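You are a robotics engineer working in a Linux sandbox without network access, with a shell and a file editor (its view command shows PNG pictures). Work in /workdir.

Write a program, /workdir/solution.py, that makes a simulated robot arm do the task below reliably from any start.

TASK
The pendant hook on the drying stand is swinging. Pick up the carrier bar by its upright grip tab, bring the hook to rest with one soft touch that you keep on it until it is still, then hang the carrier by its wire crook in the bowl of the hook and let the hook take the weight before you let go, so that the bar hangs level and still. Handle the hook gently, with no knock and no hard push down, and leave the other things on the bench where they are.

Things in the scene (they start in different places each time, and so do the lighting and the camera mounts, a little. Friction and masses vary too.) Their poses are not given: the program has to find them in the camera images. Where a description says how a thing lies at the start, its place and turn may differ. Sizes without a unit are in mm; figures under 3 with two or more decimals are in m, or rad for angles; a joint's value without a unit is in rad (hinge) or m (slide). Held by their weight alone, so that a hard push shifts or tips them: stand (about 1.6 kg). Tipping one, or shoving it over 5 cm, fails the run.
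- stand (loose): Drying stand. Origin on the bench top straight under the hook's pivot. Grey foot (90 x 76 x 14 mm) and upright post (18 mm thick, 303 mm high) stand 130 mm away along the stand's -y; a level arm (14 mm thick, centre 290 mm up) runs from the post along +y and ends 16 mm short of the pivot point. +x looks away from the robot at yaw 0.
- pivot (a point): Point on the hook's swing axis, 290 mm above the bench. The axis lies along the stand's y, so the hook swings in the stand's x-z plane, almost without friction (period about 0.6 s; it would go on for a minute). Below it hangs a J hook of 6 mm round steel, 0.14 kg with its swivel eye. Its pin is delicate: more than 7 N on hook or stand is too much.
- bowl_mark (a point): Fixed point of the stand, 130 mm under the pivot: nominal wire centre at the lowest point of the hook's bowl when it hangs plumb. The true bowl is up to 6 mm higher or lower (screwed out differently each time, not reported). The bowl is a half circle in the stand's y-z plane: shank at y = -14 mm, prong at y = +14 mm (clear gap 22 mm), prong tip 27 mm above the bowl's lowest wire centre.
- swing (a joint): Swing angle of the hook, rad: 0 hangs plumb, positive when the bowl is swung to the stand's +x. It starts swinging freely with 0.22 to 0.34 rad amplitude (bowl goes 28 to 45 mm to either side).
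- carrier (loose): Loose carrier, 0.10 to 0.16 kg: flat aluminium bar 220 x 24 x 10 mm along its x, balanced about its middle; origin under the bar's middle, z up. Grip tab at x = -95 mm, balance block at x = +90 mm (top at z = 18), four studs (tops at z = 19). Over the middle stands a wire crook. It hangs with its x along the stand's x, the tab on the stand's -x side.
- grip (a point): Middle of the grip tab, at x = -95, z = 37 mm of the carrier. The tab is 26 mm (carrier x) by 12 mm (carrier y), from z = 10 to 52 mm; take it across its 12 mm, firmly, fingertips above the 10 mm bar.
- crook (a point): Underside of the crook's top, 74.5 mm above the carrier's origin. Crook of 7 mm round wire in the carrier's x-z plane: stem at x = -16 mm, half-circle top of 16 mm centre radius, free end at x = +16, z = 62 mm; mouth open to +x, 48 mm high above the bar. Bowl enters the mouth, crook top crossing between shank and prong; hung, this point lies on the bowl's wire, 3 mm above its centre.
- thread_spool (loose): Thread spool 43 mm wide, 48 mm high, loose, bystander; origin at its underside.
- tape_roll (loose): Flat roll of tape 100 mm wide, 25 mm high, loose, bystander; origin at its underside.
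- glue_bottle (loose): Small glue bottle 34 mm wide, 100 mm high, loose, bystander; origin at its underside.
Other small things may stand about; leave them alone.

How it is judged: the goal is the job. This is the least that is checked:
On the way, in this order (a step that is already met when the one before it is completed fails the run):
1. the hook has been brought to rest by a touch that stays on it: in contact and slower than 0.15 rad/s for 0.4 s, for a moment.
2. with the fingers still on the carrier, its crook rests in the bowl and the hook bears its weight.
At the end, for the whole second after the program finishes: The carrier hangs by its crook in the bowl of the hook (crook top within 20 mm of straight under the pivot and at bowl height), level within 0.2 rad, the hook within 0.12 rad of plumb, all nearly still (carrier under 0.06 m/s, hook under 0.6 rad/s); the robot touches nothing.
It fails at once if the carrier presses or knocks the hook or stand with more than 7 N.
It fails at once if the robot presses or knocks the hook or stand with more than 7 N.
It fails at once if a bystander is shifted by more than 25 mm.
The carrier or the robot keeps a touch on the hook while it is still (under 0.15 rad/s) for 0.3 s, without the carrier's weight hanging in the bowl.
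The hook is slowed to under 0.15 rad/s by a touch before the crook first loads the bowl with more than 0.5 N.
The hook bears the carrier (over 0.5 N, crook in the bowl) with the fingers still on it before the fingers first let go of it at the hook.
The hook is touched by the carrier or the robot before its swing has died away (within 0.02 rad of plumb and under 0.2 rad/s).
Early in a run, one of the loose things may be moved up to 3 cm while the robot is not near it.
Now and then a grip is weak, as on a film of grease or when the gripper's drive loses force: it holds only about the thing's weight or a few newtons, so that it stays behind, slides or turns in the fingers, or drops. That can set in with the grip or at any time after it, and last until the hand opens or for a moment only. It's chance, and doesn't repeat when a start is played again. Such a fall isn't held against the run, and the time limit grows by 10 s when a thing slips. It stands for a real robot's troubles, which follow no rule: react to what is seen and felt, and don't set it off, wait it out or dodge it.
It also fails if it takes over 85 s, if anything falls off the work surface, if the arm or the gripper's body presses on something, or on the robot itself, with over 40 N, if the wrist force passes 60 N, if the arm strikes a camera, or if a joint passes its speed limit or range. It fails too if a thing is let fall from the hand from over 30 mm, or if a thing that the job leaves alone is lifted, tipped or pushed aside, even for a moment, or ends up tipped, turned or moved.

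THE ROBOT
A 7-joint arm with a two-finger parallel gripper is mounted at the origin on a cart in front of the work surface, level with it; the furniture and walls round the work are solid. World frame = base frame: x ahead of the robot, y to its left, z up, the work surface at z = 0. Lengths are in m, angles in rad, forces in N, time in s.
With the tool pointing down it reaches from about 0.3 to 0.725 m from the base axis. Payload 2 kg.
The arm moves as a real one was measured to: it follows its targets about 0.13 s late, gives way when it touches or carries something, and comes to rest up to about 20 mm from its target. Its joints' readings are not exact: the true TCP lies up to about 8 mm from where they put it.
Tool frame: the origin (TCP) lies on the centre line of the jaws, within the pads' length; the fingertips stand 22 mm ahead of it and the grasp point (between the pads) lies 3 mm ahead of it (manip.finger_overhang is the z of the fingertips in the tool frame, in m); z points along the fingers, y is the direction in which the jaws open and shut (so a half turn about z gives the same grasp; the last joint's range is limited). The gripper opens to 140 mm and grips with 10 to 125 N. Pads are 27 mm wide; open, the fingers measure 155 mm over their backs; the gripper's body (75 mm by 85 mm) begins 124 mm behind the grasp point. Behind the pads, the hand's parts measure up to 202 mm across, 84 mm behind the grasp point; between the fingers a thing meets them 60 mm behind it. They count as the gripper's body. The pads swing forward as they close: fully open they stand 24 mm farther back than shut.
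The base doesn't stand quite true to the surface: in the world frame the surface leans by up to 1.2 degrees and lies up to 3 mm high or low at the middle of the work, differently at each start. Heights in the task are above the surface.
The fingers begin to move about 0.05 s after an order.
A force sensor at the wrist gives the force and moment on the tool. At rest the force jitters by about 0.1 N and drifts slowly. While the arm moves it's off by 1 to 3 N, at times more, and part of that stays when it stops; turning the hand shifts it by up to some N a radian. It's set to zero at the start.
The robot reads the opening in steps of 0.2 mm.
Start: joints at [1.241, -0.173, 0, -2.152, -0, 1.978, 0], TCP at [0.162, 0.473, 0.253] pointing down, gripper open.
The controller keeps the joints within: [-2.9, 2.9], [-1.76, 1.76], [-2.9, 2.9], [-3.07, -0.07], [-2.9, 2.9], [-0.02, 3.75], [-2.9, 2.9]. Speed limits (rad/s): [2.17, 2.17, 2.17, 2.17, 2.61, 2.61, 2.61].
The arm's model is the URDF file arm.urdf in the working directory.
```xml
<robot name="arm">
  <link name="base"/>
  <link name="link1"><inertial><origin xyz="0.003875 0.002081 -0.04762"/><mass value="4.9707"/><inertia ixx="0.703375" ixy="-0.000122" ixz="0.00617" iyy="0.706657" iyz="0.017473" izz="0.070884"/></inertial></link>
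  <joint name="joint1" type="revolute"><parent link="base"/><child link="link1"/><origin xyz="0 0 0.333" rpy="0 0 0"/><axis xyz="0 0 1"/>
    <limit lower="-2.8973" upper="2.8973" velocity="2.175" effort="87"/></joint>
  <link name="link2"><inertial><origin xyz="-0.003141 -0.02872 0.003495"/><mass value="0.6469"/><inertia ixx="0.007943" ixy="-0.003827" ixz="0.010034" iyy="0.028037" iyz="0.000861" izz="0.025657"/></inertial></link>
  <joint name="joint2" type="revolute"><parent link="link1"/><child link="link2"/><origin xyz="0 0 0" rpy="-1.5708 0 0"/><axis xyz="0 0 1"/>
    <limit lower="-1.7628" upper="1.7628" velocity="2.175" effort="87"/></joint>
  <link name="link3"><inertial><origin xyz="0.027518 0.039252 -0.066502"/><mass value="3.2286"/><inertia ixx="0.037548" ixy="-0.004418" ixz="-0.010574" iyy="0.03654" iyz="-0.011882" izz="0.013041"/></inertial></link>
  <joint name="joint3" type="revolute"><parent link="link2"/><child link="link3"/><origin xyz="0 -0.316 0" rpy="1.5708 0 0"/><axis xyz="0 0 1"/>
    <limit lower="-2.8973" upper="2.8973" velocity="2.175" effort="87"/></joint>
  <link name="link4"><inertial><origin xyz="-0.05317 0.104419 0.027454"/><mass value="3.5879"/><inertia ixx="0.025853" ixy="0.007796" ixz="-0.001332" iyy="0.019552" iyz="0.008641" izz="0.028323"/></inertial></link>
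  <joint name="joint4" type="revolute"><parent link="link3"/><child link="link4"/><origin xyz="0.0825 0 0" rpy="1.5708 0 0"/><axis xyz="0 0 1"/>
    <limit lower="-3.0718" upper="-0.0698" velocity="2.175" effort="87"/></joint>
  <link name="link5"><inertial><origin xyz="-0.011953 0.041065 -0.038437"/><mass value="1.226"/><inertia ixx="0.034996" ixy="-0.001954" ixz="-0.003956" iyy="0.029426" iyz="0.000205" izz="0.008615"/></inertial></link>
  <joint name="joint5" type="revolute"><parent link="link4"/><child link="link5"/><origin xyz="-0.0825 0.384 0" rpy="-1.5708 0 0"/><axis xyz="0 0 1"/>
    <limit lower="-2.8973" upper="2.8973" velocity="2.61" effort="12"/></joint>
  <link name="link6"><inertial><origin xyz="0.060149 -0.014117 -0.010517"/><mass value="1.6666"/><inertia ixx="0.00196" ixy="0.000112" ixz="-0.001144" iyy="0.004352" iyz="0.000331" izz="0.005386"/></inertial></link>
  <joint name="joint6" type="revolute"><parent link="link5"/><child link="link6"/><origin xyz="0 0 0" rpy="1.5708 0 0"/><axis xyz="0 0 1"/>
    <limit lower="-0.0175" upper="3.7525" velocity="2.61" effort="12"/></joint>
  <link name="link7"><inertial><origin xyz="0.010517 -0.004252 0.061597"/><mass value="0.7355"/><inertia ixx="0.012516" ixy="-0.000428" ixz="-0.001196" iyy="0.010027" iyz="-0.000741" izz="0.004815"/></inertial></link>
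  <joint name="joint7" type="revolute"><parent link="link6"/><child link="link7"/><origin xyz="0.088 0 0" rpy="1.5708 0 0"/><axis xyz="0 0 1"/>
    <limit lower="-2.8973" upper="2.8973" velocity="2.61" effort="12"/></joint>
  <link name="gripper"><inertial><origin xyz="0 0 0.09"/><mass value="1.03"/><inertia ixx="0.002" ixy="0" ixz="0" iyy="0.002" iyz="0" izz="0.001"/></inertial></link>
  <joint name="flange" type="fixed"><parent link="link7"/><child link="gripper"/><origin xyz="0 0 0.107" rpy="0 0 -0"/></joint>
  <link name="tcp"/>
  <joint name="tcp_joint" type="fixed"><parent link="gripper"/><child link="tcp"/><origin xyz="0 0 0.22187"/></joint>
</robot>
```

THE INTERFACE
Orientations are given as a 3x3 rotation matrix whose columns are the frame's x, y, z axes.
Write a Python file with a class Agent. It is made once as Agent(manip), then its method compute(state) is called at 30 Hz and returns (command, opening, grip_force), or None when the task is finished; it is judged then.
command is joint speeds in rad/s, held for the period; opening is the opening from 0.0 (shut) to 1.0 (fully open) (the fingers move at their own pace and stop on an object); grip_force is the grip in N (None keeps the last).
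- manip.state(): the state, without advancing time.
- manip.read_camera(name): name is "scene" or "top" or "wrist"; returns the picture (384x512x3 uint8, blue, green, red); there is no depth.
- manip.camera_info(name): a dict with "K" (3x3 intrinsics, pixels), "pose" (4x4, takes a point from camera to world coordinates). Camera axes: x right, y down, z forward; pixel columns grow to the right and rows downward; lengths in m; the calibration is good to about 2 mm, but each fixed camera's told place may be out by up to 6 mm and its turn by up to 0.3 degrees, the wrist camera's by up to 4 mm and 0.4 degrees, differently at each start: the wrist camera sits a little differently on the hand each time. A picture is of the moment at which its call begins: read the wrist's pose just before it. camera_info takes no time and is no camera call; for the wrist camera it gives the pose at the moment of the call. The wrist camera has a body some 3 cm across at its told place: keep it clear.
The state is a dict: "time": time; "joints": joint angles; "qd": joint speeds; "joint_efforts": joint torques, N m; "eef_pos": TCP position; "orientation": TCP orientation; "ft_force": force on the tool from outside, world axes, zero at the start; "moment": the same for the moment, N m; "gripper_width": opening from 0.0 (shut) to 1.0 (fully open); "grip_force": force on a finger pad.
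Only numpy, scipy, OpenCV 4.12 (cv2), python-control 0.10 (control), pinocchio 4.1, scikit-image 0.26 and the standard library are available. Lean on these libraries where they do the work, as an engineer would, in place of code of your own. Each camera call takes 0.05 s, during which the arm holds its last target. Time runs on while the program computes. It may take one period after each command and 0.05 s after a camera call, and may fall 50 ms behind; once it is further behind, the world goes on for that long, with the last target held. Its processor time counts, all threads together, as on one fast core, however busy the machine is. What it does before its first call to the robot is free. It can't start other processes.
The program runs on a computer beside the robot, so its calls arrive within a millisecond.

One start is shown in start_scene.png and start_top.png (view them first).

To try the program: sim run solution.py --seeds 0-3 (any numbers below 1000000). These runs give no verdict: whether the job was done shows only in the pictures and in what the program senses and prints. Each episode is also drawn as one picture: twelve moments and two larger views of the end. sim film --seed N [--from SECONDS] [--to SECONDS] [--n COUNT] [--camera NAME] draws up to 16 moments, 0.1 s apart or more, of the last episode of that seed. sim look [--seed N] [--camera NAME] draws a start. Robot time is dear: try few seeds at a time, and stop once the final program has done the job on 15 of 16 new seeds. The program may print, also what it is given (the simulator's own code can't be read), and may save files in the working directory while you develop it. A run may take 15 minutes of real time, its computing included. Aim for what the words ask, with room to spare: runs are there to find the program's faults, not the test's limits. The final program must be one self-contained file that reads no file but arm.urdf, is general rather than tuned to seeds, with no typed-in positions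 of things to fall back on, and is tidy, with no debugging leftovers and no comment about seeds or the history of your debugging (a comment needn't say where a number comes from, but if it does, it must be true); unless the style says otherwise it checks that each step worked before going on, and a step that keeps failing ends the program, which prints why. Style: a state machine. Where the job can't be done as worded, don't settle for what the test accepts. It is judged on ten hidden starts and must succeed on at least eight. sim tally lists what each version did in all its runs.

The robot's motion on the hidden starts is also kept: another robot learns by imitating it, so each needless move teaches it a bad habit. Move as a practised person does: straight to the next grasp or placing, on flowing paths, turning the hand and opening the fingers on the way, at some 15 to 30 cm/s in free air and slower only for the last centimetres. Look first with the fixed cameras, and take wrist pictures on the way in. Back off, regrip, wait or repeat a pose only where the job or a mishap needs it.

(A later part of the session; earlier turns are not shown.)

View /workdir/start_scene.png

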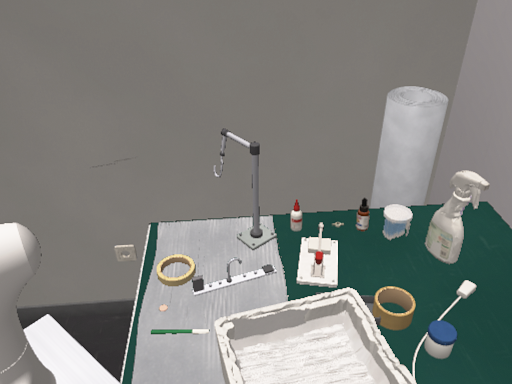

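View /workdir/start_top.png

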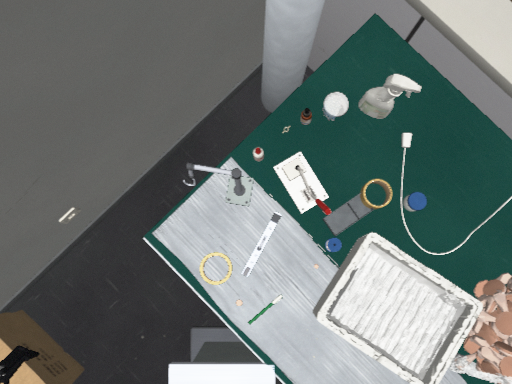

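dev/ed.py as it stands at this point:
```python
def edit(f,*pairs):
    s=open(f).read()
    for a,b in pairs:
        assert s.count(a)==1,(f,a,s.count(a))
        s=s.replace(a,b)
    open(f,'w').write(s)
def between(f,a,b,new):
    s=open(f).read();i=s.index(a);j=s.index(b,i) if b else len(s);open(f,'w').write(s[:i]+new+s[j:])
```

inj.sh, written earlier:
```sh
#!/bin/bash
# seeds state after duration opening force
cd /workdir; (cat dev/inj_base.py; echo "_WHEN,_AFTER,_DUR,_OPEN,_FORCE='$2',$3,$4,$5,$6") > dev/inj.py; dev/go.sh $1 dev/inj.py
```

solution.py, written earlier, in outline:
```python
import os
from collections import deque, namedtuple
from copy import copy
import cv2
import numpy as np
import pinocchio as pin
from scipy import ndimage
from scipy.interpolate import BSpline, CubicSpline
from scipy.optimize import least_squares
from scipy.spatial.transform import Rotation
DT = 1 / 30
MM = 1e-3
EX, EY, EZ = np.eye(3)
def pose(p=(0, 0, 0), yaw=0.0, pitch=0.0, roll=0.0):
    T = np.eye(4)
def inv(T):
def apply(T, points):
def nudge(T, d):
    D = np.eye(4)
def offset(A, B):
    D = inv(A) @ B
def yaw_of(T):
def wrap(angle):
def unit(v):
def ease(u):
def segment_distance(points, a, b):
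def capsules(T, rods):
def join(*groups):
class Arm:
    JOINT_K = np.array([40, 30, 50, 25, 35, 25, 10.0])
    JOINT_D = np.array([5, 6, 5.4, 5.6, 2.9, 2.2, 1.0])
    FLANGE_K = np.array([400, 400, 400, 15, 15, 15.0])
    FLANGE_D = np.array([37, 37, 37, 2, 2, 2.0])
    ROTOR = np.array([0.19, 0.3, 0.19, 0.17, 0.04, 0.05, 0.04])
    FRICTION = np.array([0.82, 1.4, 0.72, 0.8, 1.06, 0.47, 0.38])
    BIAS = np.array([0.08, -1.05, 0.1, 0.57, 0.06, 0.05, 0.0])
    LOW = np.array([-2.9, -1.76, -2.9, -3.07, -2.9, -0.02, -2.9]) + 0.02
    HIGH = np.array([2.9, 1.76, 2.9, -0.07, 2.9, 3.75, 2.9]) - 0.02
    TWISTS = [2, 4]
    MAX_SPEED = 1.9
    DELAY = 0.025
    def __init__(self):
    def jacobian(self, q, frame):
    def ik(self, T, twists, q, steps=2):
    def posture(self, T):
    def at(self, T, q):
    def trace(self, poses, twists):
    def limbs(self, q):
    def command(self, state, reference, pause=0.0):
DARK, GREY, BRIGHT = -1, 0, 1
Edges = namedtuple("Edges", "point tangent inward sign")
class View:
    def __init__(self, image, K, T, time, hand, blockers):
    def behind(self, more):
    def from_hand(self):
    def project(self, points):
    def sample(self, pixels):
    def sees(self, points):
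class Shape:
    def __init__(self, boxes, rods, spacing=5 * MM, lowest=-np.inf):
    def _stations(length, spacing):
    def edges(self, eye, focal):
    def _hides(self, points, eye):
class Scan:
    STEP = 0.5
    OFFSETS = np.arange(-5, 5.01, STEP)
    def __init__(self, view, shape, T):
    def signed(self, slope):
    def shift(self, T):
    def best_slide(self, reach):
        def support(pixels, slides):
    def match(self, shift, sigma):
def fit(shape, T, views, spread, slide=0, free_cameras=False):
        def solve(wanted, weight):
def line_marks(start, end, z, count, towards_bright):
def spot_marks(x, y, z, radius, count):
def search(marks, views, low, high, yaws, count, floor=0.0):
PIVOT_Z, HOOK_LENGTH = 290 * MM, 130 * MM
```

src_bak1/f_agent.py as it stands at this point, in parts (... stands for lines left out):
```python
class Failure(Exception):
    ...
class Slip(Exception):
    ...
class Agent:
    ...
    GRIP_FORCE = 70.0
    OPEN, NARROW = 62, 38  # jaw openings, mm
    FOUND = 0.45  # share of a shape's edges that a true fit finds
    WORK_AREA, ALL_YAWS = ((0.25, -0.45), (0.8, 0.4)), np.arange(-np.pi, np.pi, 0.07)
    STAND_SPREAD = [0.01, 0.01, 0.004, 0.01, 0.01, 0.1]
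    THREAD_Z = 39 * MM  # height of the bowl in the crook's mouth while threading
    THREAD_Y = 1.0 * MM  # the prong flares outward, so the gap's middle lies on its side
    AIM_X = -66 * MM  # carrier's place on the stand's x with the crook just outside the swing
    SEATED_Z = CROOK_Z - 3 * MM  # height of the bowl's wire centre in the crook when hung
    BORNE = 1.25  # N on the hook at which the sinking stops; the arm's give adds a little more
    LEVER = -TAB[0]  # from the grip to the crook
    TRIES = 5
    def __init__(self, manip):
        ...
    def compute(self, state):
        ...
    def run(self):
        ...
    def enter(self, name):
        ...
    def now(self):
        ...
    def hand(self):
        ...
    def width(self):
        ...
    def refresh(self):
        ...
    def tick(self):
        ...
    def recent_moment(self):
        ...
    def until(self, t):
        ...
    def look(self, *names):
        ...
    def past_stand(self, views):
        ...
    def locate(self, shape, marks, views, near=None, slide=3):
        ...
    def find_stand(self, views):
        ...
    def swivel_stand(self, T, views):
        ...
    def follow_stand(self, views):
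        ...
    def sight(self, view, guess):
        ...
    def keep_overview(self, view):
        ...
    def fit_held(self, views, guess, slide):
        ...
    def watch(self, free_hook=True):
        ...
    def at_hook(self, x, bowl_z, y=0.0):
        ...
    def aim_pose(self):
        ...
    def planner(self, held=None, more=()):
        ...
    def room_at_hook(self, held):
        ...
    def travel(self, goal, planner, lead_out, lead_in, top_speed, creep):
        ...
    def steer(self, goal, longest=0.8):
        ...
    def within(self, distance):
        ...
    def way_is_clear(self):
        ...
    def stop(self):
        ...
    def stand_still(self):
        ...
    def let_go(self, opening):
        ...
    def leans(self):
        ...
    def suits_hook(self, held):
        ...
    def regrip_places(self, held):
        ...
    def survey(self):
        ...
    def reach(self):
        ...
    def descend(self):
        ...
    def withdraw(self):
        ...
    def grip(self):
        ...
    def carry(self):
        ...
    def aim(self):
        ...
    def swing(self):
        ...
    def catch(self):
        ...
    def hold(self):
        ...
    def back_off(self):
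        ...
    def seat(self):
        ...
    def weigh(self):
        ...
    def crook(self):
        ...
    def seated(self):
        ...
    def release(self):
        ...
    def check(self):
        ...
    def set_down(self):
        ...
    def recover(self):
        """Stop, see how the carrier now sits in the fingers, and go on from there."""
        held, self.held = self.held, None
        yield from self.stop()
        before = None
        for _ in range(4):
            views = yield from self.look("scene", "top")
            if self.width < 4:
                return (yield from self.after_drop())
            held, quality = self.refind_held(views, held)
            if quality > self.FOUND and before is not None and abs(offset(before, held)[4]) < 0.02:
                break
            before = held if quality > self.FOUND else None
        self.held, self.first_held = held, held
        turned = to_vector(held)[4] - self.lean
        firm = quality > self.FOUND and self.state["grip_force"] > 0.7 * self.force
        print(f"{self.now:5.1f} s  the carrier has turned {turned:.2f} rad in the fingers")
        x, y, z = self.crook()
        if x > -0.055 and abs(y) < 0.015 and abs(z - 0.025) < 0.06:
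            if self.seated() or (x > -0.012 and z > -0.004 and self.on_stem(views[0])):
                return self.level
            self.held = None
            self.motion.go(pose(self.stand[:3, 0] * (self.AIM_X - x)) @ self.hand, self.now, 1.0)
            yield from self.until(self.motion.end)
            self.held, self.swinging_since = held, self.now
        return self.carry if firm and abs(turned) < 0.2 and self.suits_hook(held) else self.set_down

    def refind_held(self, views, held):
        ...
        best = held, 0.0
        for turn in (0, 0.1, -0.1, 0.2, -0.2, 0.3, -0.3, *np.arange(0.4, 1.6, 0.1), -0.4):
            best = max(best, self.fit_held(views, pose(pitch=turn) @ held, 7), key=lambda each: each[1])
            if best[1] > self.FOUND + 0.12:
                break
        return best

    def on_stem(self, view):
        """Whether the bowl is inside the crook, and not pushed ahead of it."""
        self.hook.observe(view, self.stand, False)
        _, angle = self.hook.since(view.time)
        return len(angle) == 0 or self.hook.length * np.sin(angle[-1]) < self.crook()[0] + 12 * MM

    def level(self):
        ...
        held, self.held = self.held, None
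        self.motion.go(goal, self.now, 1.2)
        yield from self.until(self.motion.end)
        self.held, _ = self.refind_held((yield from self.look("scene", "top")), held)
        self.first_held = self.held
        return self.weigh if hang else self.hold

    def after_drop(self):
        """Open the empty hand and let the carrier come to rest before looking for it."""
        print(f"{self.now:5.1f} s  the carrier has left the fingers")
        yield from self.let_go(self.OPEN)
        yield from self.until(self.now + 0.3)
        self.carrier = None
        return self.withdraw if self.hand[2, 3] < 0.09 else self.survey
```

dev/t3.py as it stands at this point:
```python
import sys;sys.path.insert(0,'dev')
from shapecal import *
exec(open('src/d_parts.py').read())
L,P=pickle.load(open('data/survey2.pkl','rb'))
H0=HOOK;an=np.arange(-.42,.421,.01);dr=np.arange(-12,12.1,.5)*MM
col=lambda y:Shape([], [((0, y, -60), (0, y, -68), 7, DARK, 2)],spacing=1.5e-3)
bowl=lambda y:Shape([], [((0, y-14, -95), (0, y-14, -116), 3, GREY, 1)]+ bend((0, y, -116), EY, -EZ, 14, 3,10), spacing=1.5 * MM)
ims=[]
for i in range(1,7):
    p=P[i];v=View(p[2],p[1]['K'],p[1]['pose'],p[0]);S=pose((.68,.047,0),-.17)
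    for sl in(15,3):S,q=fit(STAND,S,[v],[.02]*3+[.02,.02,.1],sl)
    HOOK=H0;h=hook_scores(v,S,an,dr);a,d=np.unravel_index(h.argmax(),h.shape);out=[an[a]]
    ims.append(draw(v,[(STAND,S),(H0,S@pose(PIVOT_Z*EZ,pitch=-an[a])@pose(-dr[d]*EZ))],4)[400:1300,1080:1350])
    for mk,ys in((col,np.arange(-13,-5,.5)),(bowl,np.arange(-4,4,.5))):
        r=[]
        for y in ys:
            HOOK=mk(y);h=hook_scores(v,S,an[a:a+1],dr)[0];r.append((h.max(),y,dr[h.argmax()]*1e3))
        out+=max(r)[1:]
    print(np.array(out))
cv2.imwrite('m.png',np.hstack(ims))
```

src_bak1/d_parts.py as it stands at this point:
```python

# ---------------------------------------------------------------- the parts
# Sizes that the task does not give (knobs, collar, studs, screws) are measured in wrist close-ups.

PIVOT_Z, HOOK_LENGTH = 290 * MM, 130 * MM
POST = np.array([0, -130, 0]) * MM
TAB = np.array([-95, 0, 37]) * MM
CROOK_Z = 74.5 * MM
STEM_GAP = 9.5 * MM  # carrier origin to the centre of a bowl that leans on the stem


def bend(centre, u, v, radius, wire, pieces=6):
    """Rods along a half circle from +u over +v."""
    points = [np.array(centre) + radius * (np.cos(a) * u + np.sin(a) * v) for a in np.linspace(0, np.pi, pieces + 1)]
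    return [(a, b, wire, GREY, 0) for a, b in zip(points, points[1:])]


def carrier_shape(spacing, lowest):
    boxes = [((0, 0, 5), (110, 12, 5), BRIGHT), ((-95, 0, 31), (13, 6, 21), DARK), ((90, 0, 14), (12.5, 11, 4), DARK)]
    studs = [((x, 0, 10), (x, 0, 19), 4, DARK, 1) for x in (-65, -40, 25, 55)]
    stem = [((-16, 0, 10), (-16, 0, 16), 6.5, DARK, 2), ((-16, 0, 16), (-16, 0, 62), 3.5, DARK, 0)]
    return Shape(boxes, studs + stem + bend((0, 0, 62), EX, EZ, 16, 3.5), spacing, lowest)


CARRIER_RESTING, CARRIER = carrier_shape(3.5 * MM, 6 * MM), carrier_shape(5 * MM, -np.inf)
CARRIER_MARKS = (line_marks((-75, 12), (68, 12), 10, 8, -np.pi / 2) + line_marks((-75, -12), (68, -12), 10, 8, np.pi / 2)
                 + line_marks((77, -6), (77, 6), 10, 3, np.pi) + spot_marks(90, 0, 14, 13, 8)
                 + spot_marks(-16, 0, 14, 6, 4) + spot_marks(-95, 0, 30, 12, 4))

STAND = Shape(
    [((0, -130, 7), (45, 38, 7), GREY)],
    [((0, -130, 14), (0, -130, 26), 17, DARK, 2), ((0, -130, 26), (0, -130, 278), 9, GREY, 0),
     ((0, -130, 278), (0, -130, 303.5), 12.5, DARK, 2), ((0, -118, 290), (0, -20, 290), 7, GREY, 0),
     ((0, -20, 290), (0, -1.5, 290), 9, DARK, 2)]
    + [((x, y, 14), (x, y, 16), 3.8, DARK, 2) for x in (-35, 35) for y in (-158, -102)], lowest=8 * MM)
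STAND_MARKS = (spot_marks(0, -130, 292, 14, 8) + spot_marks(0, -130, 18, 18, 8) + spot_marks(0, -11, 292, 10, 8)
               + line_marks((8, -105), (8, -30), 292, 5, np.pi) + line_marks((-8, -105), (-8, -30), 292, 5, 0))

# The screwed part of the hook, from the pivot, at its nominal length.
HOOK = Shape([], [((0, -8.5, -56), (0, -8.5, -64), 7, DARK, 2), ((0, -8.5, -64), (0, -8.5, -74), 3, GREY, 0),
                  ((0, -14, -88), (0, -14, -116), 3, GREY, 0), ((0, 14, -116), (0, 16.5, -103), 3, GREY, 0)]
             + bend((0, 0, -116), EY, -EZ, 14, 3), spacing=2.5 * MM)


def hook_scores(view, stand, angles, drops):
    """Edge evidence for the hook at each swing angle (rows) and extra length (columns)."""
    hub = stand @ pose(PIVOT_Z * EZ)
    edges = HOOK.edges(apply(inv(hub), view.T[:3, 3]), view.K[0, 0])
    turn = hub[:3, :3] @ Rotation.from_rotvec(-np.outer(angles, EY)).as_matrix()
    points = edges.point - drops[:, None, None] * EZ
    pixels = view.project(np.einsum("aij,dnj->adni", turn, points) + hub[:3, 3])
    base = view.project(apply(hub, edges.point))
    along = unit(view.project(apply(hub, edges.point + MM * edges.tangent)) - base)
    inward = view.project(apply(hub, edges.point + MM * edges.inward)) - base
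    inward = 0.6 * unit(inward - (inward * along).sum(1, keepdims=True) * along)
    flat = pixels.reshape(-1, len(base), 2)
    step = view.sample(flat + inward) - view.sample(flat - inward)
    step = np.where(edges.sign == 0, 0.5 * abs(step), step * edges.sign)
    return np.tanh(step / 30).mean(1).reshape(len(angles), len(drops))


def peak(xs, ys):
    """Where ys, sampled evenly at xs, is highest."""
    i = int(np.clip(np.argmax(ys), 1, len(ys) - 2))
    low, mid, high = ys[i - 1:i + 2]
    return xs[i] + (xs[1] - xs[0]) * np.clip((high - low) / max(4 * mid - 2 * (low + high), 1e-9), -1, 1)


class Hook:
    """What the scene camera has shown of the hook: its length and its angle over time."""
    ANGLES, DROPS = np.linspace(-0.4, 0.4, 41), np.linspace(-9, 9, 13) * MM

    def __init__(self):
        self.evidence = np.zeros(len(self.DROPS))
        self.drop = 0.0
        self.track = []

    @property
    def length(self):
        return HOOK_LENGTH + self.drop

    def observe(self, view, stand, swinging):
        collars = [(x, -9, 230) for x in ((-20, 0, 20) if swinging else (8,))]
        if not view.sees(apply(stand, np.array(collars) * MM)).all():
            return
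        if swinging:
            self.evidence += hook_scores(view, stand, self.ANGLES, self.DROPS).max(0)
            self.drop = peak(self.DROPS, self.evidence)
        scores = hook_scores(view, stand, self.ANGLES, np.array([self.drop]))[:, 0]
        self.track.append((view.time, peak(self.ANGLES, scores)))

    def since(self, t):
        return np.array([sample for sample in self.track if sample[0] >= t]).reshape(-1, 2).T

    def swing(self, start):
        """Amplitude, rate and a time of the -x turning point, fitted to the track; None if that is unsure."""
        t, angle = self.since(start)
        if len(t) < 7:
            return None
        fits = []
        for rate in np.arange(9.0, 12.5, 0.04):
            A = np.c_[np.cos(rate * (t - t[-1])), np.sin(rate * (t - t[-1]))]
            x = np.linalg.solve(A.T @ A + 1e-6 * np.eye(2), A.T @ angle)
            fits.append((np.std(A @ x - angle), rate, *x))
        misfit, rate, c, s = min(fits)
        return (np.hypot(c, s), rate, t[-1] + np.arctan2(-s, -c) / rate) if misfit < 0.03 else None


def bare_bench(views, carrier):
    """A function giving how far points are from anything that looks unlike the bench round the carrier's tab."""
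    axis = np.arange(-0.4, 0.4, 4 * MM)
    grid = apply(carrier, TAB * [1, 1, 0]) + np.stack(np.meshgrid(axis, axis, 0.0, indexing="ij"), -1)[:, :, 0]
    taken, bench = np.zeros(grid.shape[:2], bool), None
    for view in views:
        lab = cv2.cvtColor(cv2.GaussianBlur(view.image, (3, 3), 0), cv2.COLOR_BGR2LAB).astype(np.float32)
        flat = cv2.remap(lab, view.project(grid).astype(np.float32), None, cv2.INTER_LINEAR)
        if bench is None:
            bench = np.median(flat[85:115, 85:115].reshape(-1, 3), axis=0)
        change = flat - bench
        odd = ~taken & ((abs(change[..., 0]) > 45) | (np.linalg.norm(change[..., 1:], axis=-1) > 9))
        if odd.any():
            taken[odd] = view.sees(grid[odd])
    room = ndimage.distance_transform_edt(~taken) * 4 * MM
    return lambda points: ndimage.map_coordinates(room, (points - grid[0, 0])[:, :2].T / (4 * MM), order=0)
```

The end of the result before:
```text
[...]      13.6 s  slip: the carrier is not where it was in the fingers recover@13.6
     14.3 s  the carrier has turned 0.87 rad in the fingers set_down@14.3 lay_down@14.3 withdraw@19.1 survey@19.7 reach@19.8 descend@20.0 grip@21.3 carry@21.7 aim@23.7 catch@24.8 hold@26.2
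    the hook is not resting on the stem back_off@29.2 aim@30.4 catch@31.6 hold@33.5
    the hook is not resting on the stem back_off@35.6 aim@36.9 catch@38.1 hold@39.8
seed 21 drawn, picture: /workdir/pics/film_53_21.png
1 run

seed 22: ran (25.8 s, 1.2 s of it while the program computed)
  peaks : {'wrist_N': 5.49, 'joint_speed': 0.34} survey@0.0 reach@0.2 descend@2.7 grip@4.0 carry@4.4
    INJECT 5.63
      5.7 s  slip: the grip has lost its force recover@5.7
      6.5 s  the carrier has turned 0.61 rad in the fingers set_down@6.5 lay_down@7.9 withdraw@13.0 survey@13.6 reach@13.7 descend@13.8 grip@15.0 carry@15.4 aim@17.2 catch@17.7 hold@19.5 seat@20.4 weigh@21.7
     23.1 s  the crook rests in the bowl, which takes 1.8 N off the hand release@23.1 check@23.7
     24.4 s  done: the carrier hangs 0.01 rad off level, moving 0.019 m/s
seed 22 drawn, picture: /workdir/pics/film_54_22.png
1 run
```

```bash
cd /workdir && sim film --seed 21 --from 8.9 --to 14.9 --n 16 --camera scene; python3 - <<'P'
import pickle,numpy as np
np.set_printoptions(suppress=True,linewidth=200)
d=pickle.load(open('data/r21.pkl','rb'))
print(' '.join(f"{t:.1f}:{a:.2f}" for t,a in d['track']))
P
```

View /workdir/pics/film_53_21.png

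```text
picture: /workdir/pics/part_7_21.png
0.0:-0.21 5.9:0.14 6.3:-0.21 6.4:-0.06 6.6:0.20 6.8:0.00 6.9:-0.22 7.1:0.00 7.3:0.19 7.4:-0.06 7.6:-0.19 8.7:0.15 8.9:0.14 9.9:0.18 11.5:0.21 11.6:0.20 11.8:0.20 12.0:0.20 12.1:0.20 13.5:-0.40 23.1:-0.37 23.5:-0.39 23.7:-0.39 24.0:-0.35 24.1:-0.36 24.3:-0.35 24.5:-0.35 24.6:-0.34 26.2:0.02 26.4:0.02 26.5:-0.04 26.7:0.02 26.9:-0.04 27.0:-0.04 27.2:-0.04 27.4:0.02 27.5:0.02 27.7:0.02 27.9:-0.05 28.0:-0.05 28.2:-0.05 28.4:0.02 28.5:0.02 28.7:0.02 28.9:-0.05 29.0:-0.05 30.4:-0.35 30.7:-0.35 30.9:-0.34 31.0:-0.34 31.2:-0.34 31.4:-0.34 31.5:-0.35 31.7:-0.35 31.9:-0.34 33.5:0.02 33.6:0.02 33.8:-0.04 34.0:0.02 34.1:0.02 34.3:0.02 34.5:0.02 34.6:-0.05 34.8:0.02 35.0:0.02 35.1:0.02 35.3:0.02 35.5:0.02 36.9:-0.35 37.1:-0.35 37.3:-0.34 37.5:-0.34 37.6:-0.36 37.8:-0.35 38.0:-0.35 38.1:-0.35 39.9:-0.05
```

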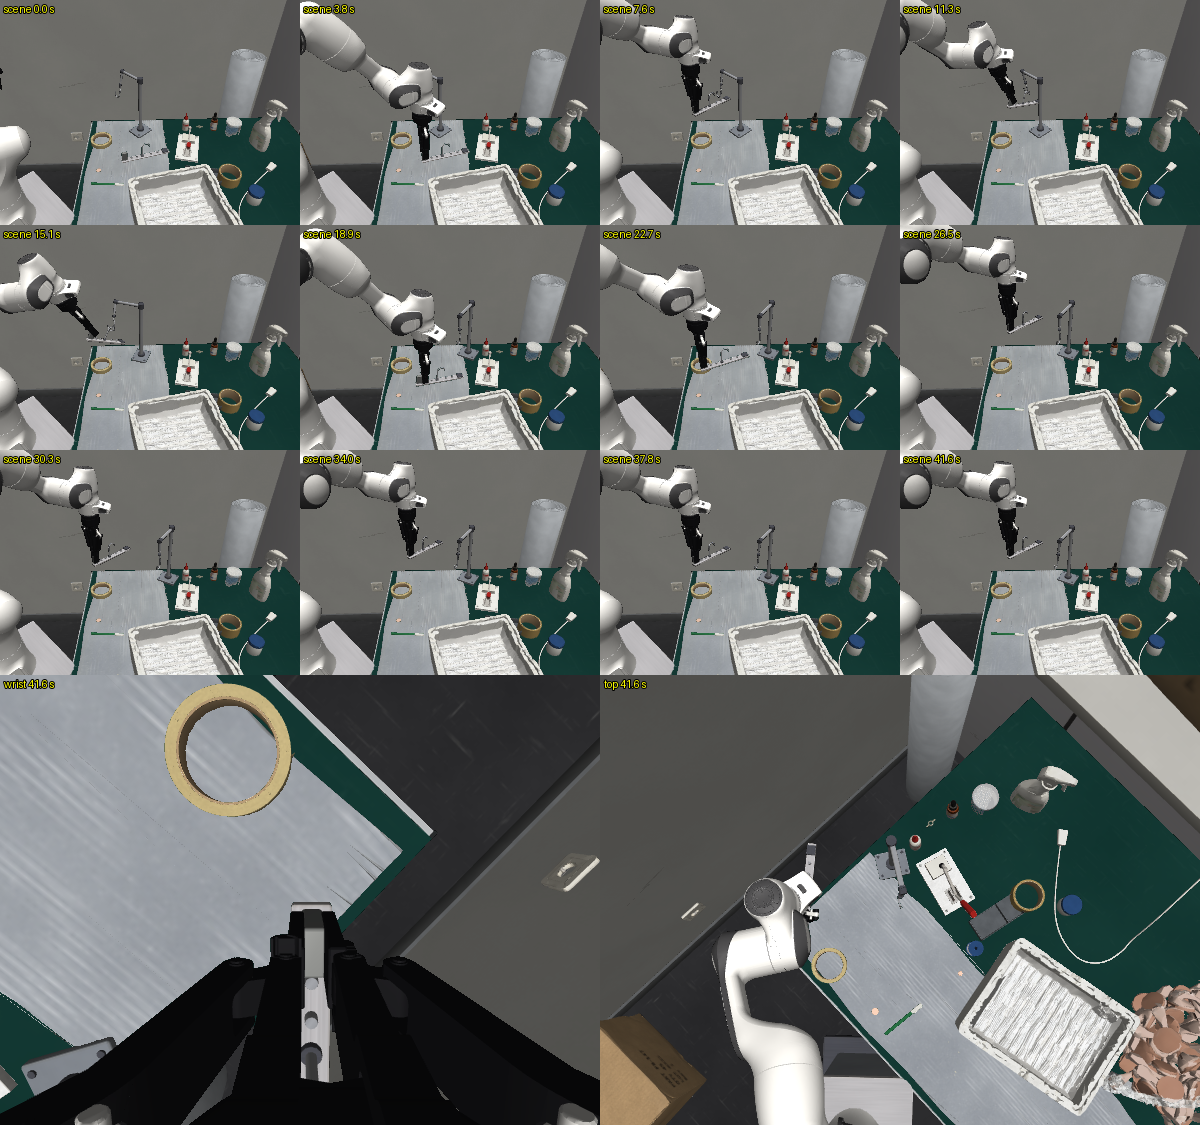

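View /workdir/pics/part_7_21.png

```bash
cd /workdir && python3 - <<'P'
import pickle,numpy as np,cv2
import solution as S
np.set_printoptions(suppress=True,linewidth=200)
d=pickle.load(open('data/r21.pkl','rb'))
st=[l['stand'] for l in d['L'] if 9<l['time']<9.2][0]; drop=d['L'][300]['drop']
ims=[]
for v in d['V']:
    if v[0]=='scene' and 8.6<v[4]<14.5:
        im=cv2.imdecode(v[1],1); view=S.View(im,v[2],v[3],0,0,0); p=view.project(S.apply(st,np.array([-0.02,0,.17]))).astype(int)
        c=cv2.resize(im[p[1]-55:p[1]+55,p[0]-55:p[0]+55],None,fx=3,fy=3,interpolation=cv2.INTER_CUBIC); cv2.putText(c,f'{v[4]:.1f}',(5,20),0,.6,(0,255,255),2); ims.append(c)
while len(ims)%4: ims.append(0*ims[0])
cv2.imwrite('m.png',np.vstack([np.hstack(ims[i:i+4]) for i in range(0,len(ims),4)]))
for l in d['L'][::3]:
    if 8.6<l['time']<15.5:
        H=S.pose(l['eef_pos']);H[:3,:3]=l['orientation'];H=H@S.UPRIGHT
        cr=None if l['held'] is None else np.round(1000*(S.apply(S.inv(st)@H@l['held'],0.0715*S.EZ)-(0.16-drop)*S.EZ))
        print(f"{l['time']:.2f} w={l['gripper_width']*140:.1f} g={l['grip_force']:.1f} hand={np.round(S.to_vector(S.inv(st)@H)[[0,1,2,4]],3)} crook={cr} F={np.round(st[:3,:3].T@l['ft_force'],1)} My={l['moment']@H[:3,1]:.2f}")
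P
```

View /workdir/m.png

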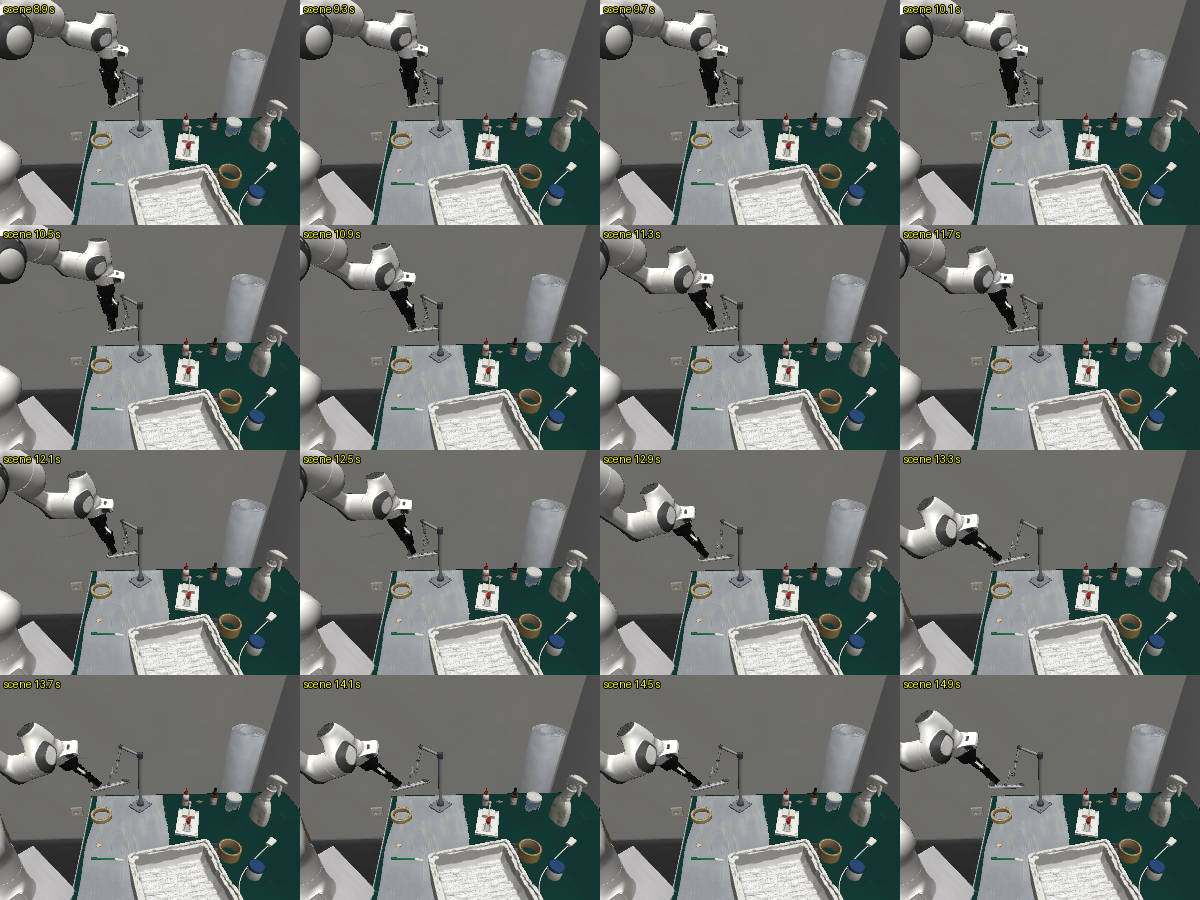

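```text
8.66 w=9.5 g=70.1 hand=[-0.062 -0.     0.158 -0.003] crook=[30.  0. 31.] F=[-0.5 -1.2 -1.4] My=0.31
8.86 w=9.5 g=70.1 hand=[-0.063 -0.     0.158 -0.003] crook=[29.  1. 32.] F=[ 0.2 -1.5 -1.3] My=0.19
9.11 w=11.9 g=1.6 hand=[-0.064 -0.001  0.159 -0.004] crook=None F=[ 0.1 -1.2 -1. ] My=0.04
9.21 w=11.9 g=2.1 hand=[-0.064 -0.     0.16  -0.005] crook=None F=[-2.4 -1.4  1.8] My=0.91
9.31 w=11.9 g=1.6 hand=[-0.064 -0.     0.161 -0.006] crook=None F=[ 0.2 -1.5  0. ] My=0.05
9.41 w=11.9 g=1.1 hand=[-0.064 -0.     0.161 -0.006] crook=None F=[ 0.3 -1.4 -0.1] My=0.11
9.92 w=11.9 g=1.4 hand=[-0.064 -0.     0.16  -0.005] crook=None F=[-0.3 -1.6  0. ] My=0.15
10.31 w=11.9 g=1.4 hand=[-0.064 -0.     0.16  -0.008] crook=None F=[-0.1 -1.8  0.3] My=0.35
10.41 w=11.9 g=1.4 hand=[-0.058  0.001  0.159 -0.051] crook=None F=[ 1.3 -1.1 -0.2] My=0.04
10.51 w=11.9 g=1.5 hand=[-0.06   0.002  0.158 -0.098] crook=None F=[ 0.1 -2.3 -1.2] My=0.33
10.61 w=11.9 g=1.3 hand=[-0.064  0.002  0.159 -0.143] crook=None F=[-0.2 -0.9 -0.5] My=0.59
10.71 w=11.9 g=1.0 hand=[-0.065  0.002  0.162 -0.195] crook=None F=[-0.5 -1.5  0.6] My=0.66
10.81 w=11.9 g=1.0 hand=[-0.064  0.001  0.163 -0.246] crook=None F=[-0.4 -1.4  1.1] My=0.73
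10.91 w=11.9 g=1.0 hand=[-0.063  0.     0.163 -0.285] crook=None F=[-0.5 -1.   0.2] My=0.83
11.01 w=11.9 g=1.1 hand=[-0.062  0.001  0.161 -0.312] crook=None F=[-0.8 -1.3  0. ] My=0.88
11.11 w=11.9 g=1.7 hand=[-0.061  0.001  0.159 -0.326] crook=None F=[-0.1 -1.9  0.1] My=0.90
11.21 w=11.9 g=1.4 hand=[-0.061  0.002  0.159 -0.33 ] crook=None F=[ 0.1 -1.5 -0.2] My=0.95
11.31 w=11.9 g=1.3 hand=[-0.061  0.002  0.16  -0.331] crook=None F=[ 0.6 -1.6 -0.2] My=0.92
11.56 w=11.9 g=1.1 hand=[-0.061  0.001  0.161 -0.332] crook=[33.  1.  3.] F=[ 0.4 -1.4  0.1] My=0.90
11.81 w=11.9 g=1.1 hand=[-0.061  0.001  0.161 -0.331] crook=[33.  1.  3.] F=[ 0.6 -1.3  0.4] My=0.88
12.06 w=11.9 g=1.1 hand=[-0.061  0.001  0.161 -0.331] crook=[32.  1.  3.] F=[ 0.2 -1.2  0.6] My=0.88
12.31 w=11.9 g=1.1 hand=[-0.062  0.001  0.16  -0.33 ] crook=[32.  1.  2.] F=[ 0.4 -1.4  0.6] My=0.87
12.41 w=11.9 g=1.2 hand=[-0.062  0.001  0.16  -0.33 ] crook=[32.  1.  2.] F=[ 1.7 -1.5  0.4] My=0.78
12.51 w=11.9 g=1.0 hand=[-0.066  0.001  0.16  -0.341] crook=[28.  1.  3.] F=[ 1.2 -1.7  0.3] My=0.79
12.61 w=11.9 g=1.0 hand=[-0.073  0.001  0.16  -0.366] crook=[21.  1.  5.] F=[ 1.4 -1.9  0. ] My=0.82
12.71 w=11.9 g=1.0 hand=[-0.084  0.001  0.16  -0.403] crook=[10.  1.  9.] F=[ 1.6 -0.6 -0.5] My=0.91
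12.81 w=11.9 g=1.0 hand=[-0.097  0.002  0.161 -0.448] crook=[-4.  1. 14.] F=[ 1.1 -0.2 -0.1] My=1.00
12.91 w=11.9 g=1.0 hand=[-0.112  0.002  0.162 -0.499] crook=[-19.   1.  20.] F=[ 1.6 -1.5  0.7] My=1.14
13.01 w=11.9 g=1.8 hand=[-0.126  0.001  0.164 -0.549] crook=[-33.  -0.  26.] F=[ 0.2 -1.1  0.6] My=1.28
13.11 w=11.9 g=1.4 hand=[-0.138 -0.     0.165 -0.594] crook=[-46.  -0.  31.] F=[ 0.2 -0.6  1.2] My=1.27
13.21 w=11.9 g=1.2 hand=[-0.148  0.001  0.164 -0.627] crook=[-57.   1.  34.] F=[ 0.5 -1.2  1.3] My=1.26
13.31 w=11.9 g=1.3 hand=[-0.153  0.001  0.165 -0.645] crook=[-63.   1.  36.] F=[ 0.6 -1.1  0. ] My=1.40
13.41 w=11.9 g=1.2 hand=[-0.156  0.     0.165 -0.65 ] crook=[-65.  -0.  37.] F=[ 1.2 -0.6  0.3] My=1.33
13.51 w=11.9 g=1.1 hand=[-0.156  0.001  0.165 -0.648] crook=[-65.  -0.  36.] F=[ 1.9 -1.1  0.9] My=1.13
13.71 w=11.9 g=1.3 hand=[-0.157  0.001  0.162 -0.641] crook=None F=[ 1.8 -2.1  0.6] My=1.19
13.81 w=11.9 g=1.6 hand=[-0.156  0.002  0.162 -0.641] crook=None F=[ 1.7 -1.4  0.4] My=1.27
13.91 w=11.9 g=1.6 hand=[-0.156  0.002  0.162 -0.641] crook=None F=[ 1.6 -1.7  0.5] My=1.32
14.06 w=11.9 g=1.6 hand=[-0.156  0.002  0.162 -0.641] crook=None F=[ 1.6 -1.7  0.4] My=1.31
14.36 w=11.9 g=1.5 hand=[-0.156  0.002  0.162 -0.641] crook=[-60.  -2.  10.] F=[ 1.7 -1.7  0.4] My=1.28
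14.46 w=11.9 g=1.2 hand=[-0.156  0.002  0.162 -0.641] crook=[-60.  -2.  10.] F=[ 1.9 -1.5 -0.1] My=1.34
14.56 w=11.9 g=1.0 hand=[-0.156  0.001  0.165 -0.639] crook=[-60.  -3.  13.] F=[ 1.6 -1.  -0.2] My=1.36
14.66 w=11.9 g=1.7 hand=[-0.157  0.     0.173 -0.634] crook=[-61.  -4.  20.] F=[ 1.4 -0.3 -0.9] My=1.34
14.76 w=11.9 g=2.2 hand=[-0.161 -0.003  0.182 -0.618] crook=[-66.  -8.  27.] F=[ 1.2 -1.4 -0.7] My=1.33
14.86 w=12.1 g=4.7 hand=[-0.169 -0.009  0.19  -0.592] crook=[-73. -15.  33.] F=[0.9 1.6 1.2] My=1.39
14.96 w=12.1 g=5.6 hand=[-0.179 -0.018  0.197 -0.555] crook=[-84. -27.  36.] F=[ 0.7  1.8 -0.1] My=1.52
15.06 w=12.1 g=6.3 hand=[-0.19  -0.032  0.201 -0.513] crook=[-95. -42.  37.] F=[-0.1 -0.6 -0.7] My=1.63
15.16 w=12.1 g=4.7 hand=[-0.199 -0.048  0.206 -0.468] crook=[-105.  -62.   37.] F=[-0.8  0.1 -0.4] My=1.53
15.26 w=12.1 g=6.3 hand=[-0.206 -0.066  0.211 -0.422] crook=[-113.  -83.   38.] F=[ 0.1  0.8 -2. ] My=1.41
15.36 w=12.1 g=9.3 hand=[-0.209 -0.083  0.217 -0.374] crook=[-118. -102.   40.] F=[-1.   1.1 -1.5] My=1.76
15.46 w=12.1 g=10.0 hand=[-0.21  -0.101  0.223 -0.328] crook=[-120. -122.   41.] F=[-1.1  0.3 -1. ] My=1.86
```

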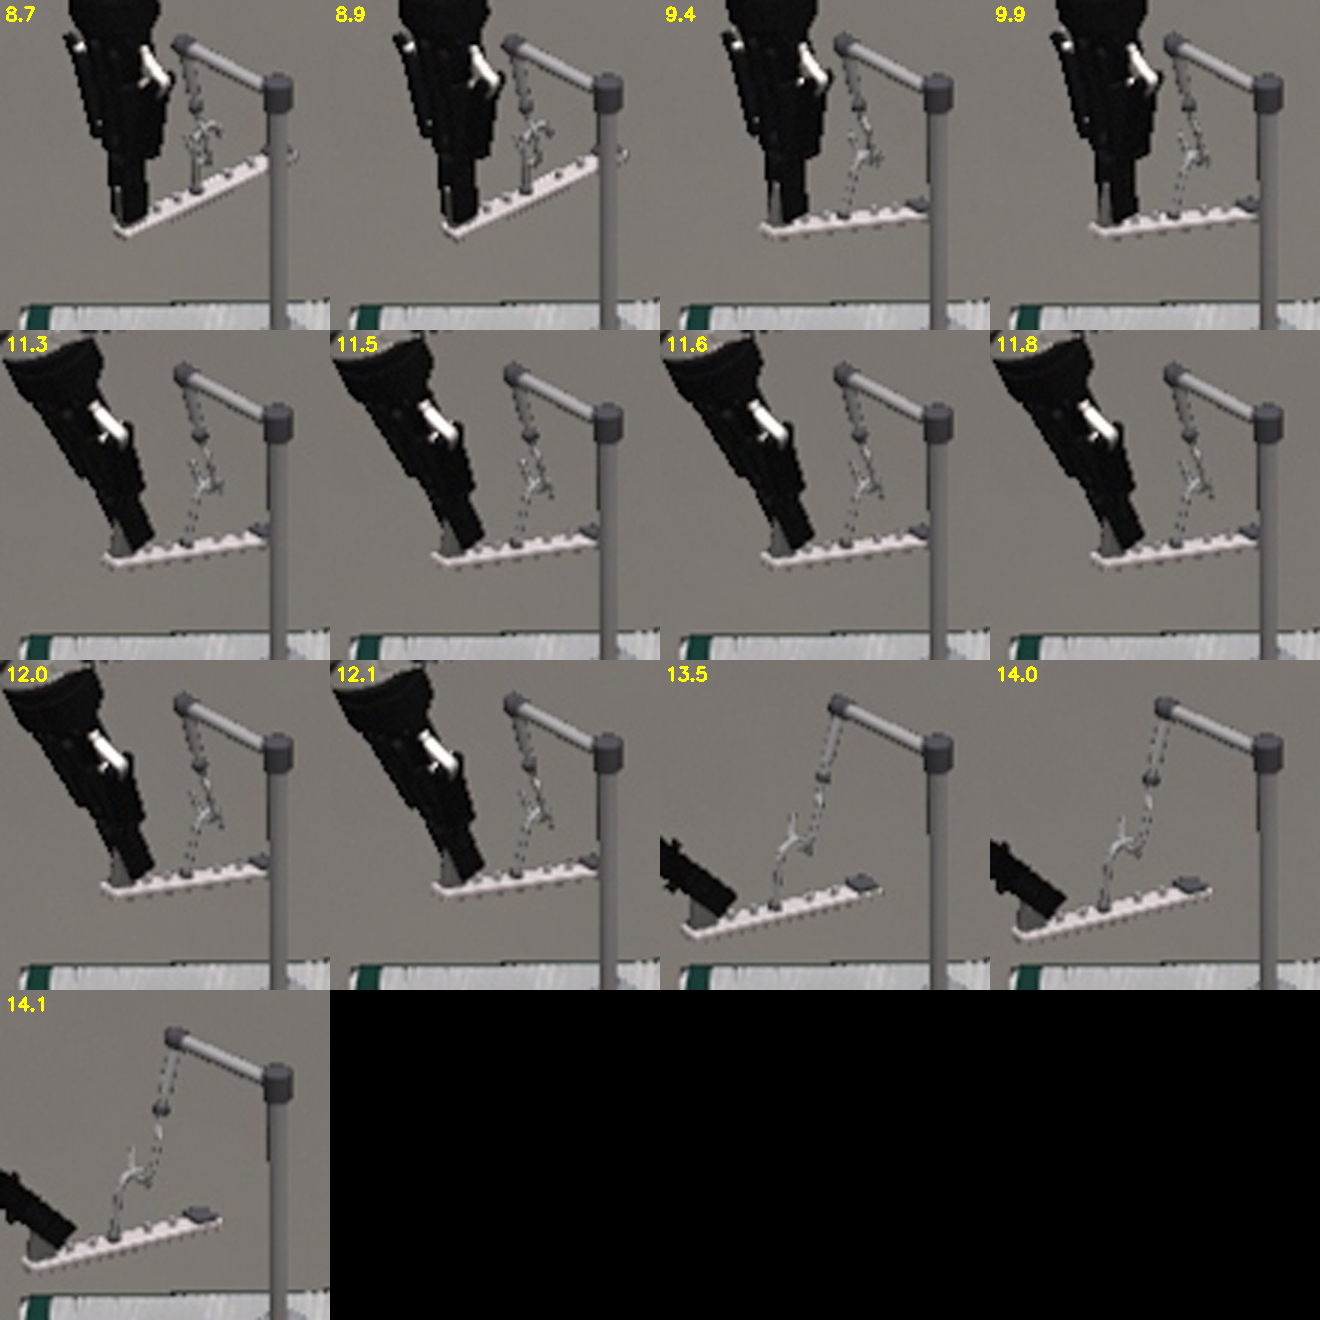

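```bash
cd /workdir && python3 - <<'P'
import sys; sys.path.insert(0,'dev')
from ed import *
f='src/f_agent.py'
between(f,"        x, y, z = self.crook()\n        if x > -0.055","            self.held = None\n            self.motion.go(pose(self.stand[:3, 0]",
'''        if self.seated() or self.hooked(views[0]):
            return self.level
        x, y, z = self.crook()
        if x > -0.055 and abs(y) < 0.015 and abs(z - 0.025) < 0.06:  # in the hook's way: draw it straight back
''')
between(f,"    def on_stem(self, view):","    def after_drop(self):",'''    def hooked(self, view):
        """Whether the bowl is inside the crook, on its stem or under its top, and not pushed ahead of it."""
        x, y, z = self.crook()
        over_bowl = self.hook.length - np.hypot(x, self.hook.length - z)
        self.hook.observe(view, self.stand, False)
        bowl = self.hook.length * np.sin(self.hook.since(view.time)[1])
        inside = -0.025 < bowl[-1] - x < 0.012 if len(bowl) else x > -0.012
        return inside and abs(y) < 0.015 and -0.005 < over_bowl < (0.085 if x > -0.012 else 0.008)

    def level(self):
        """With the crook in the hook, turn the hand so that the carrier is level again."""
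        hang = self.stilled or not self.firm
        if hang:
            goal = self.at_hook(0, self.SEATED_Z - 4 * MM)
        else:
            self.deflection = max(self.deflection, 10 * MM)
            goal = self.at_hook(self.deflection + STEM_GAP, self.THREAD_Z, self.THREAD_Y)
        if self.planner().clearance(goal) < 4 * MM:
            goal[:3, :3] = self.hand[:3, :3]
        held, self.held = self.held, None
        self.motion.go(goal, self.now, 1.2)
        yield from self.until(self.motion.end)
        self.held, _ = self.refind_held((yield from self.look("scene", "top")), held)
        self.first_held = self.held
        if hang:
            return self.release if self.seated() and not self.firm else self.weigh
        self.firm = self.crook()[2] > 0.018  # a grip that cannot lift the crook out of the bowl is still weak
        return self.hold if self.firm else self.level

''')
edit('src/d_parts.py',("if misfit < 0.03 else None","if sure else None"),("        misfit, rate, c, s = min(fits)\n","        misfit, rate, c, s = min(fits)\n        sure = misfit < 0.03 and angle.min() < 0.03 and angle.max() > -0.03\n"))
P
dev/inj.sh 21 hold 0.3 60 11.95 10 0;  dev/inj.sh 23 hold 0.3 60 11.95 10 1; dev/inj.sh 24 catch 1.2 60 11.95 10 0
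```

```text

seed 21: ran (16.06 s, 0.56 s of it while the program computed)
  peaks : {'wrist_N': 5.27, 'joint_speed': 0.38} survey@0.0 reach@0.2 descend@2.8 grip@4.1 carry@4.5
      4.8 s  slip: the grip has lost its force recover@4.8
      5.4 s  the carrier has turned 0.08 rad in the fingers carry@5.4 aim@7.2 catch@7.8 hold@9.3
    INJECT 9.64
      9.8 s  slip: the grip has lost its force recover@9.8
     10.5 s  the carrier has turned 0.38 rad in the fingers level@10.5 release@11.9 check@12.5
     14.7 s  done: the carrier hangs 0.01 rad off level, moving 0.024 m/s
seed 21 drawn, picture: /workdir/pics/film_55_21.png
1 run

seed 23: ran (24.34 s, 0.66 s of it while the program computed)
  peaks : {'wrist_N': 5.58, 'joint_speed': 0.44} survey@0.0 reach@0.2 descend@2.7 grip@4.1 carry@4.5 aim@6.7 catch@7.4 hold@8.3
    INJECT 8.66
      9.0 s  slip: the carrier is not where it was in the fingers recover@9.0
      9.7 s  the carrier has turned 0.32 rad in the fingers level@9.7 level@11.0 release@12.4 check@13.0
     22.9 s  done: the carrier hangs 0.03 rad off level, moving 0.024 m/s
seed 23 drawn, picture: /workdir/pics/film_56_23.png
1 run

seed 24: ran (20.37 s, 0.52 s of it while the program computed)
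  peaks : {'wrist_N': 5.38, 'joint_speed': 0.4} survey@0.0 reach@0.2 descend@2.8 grip@4.1 carry@4.5 aim@6.6
      6.8 s  slip: the carrier is not where it was in the fingers recover@6.8
      7.4 s  the carrier has turned 0.06 rad in the fingers carry@7.4 aim@7.5 catch@7.8
    INJECT 9.01
      9.1 s  slip: the grip has lost its force recover@9.1
      9.8 s  the carrier has turned 0.39 rad in the fingers level@9.8 release@11.1 check@11.8
     18.9 s  done: the carrier hangs 0.03 rad off level, moving 0.025 m/s
seed 24 drawn, picture: /workdir/pics/film_57_24.png
1 run
```

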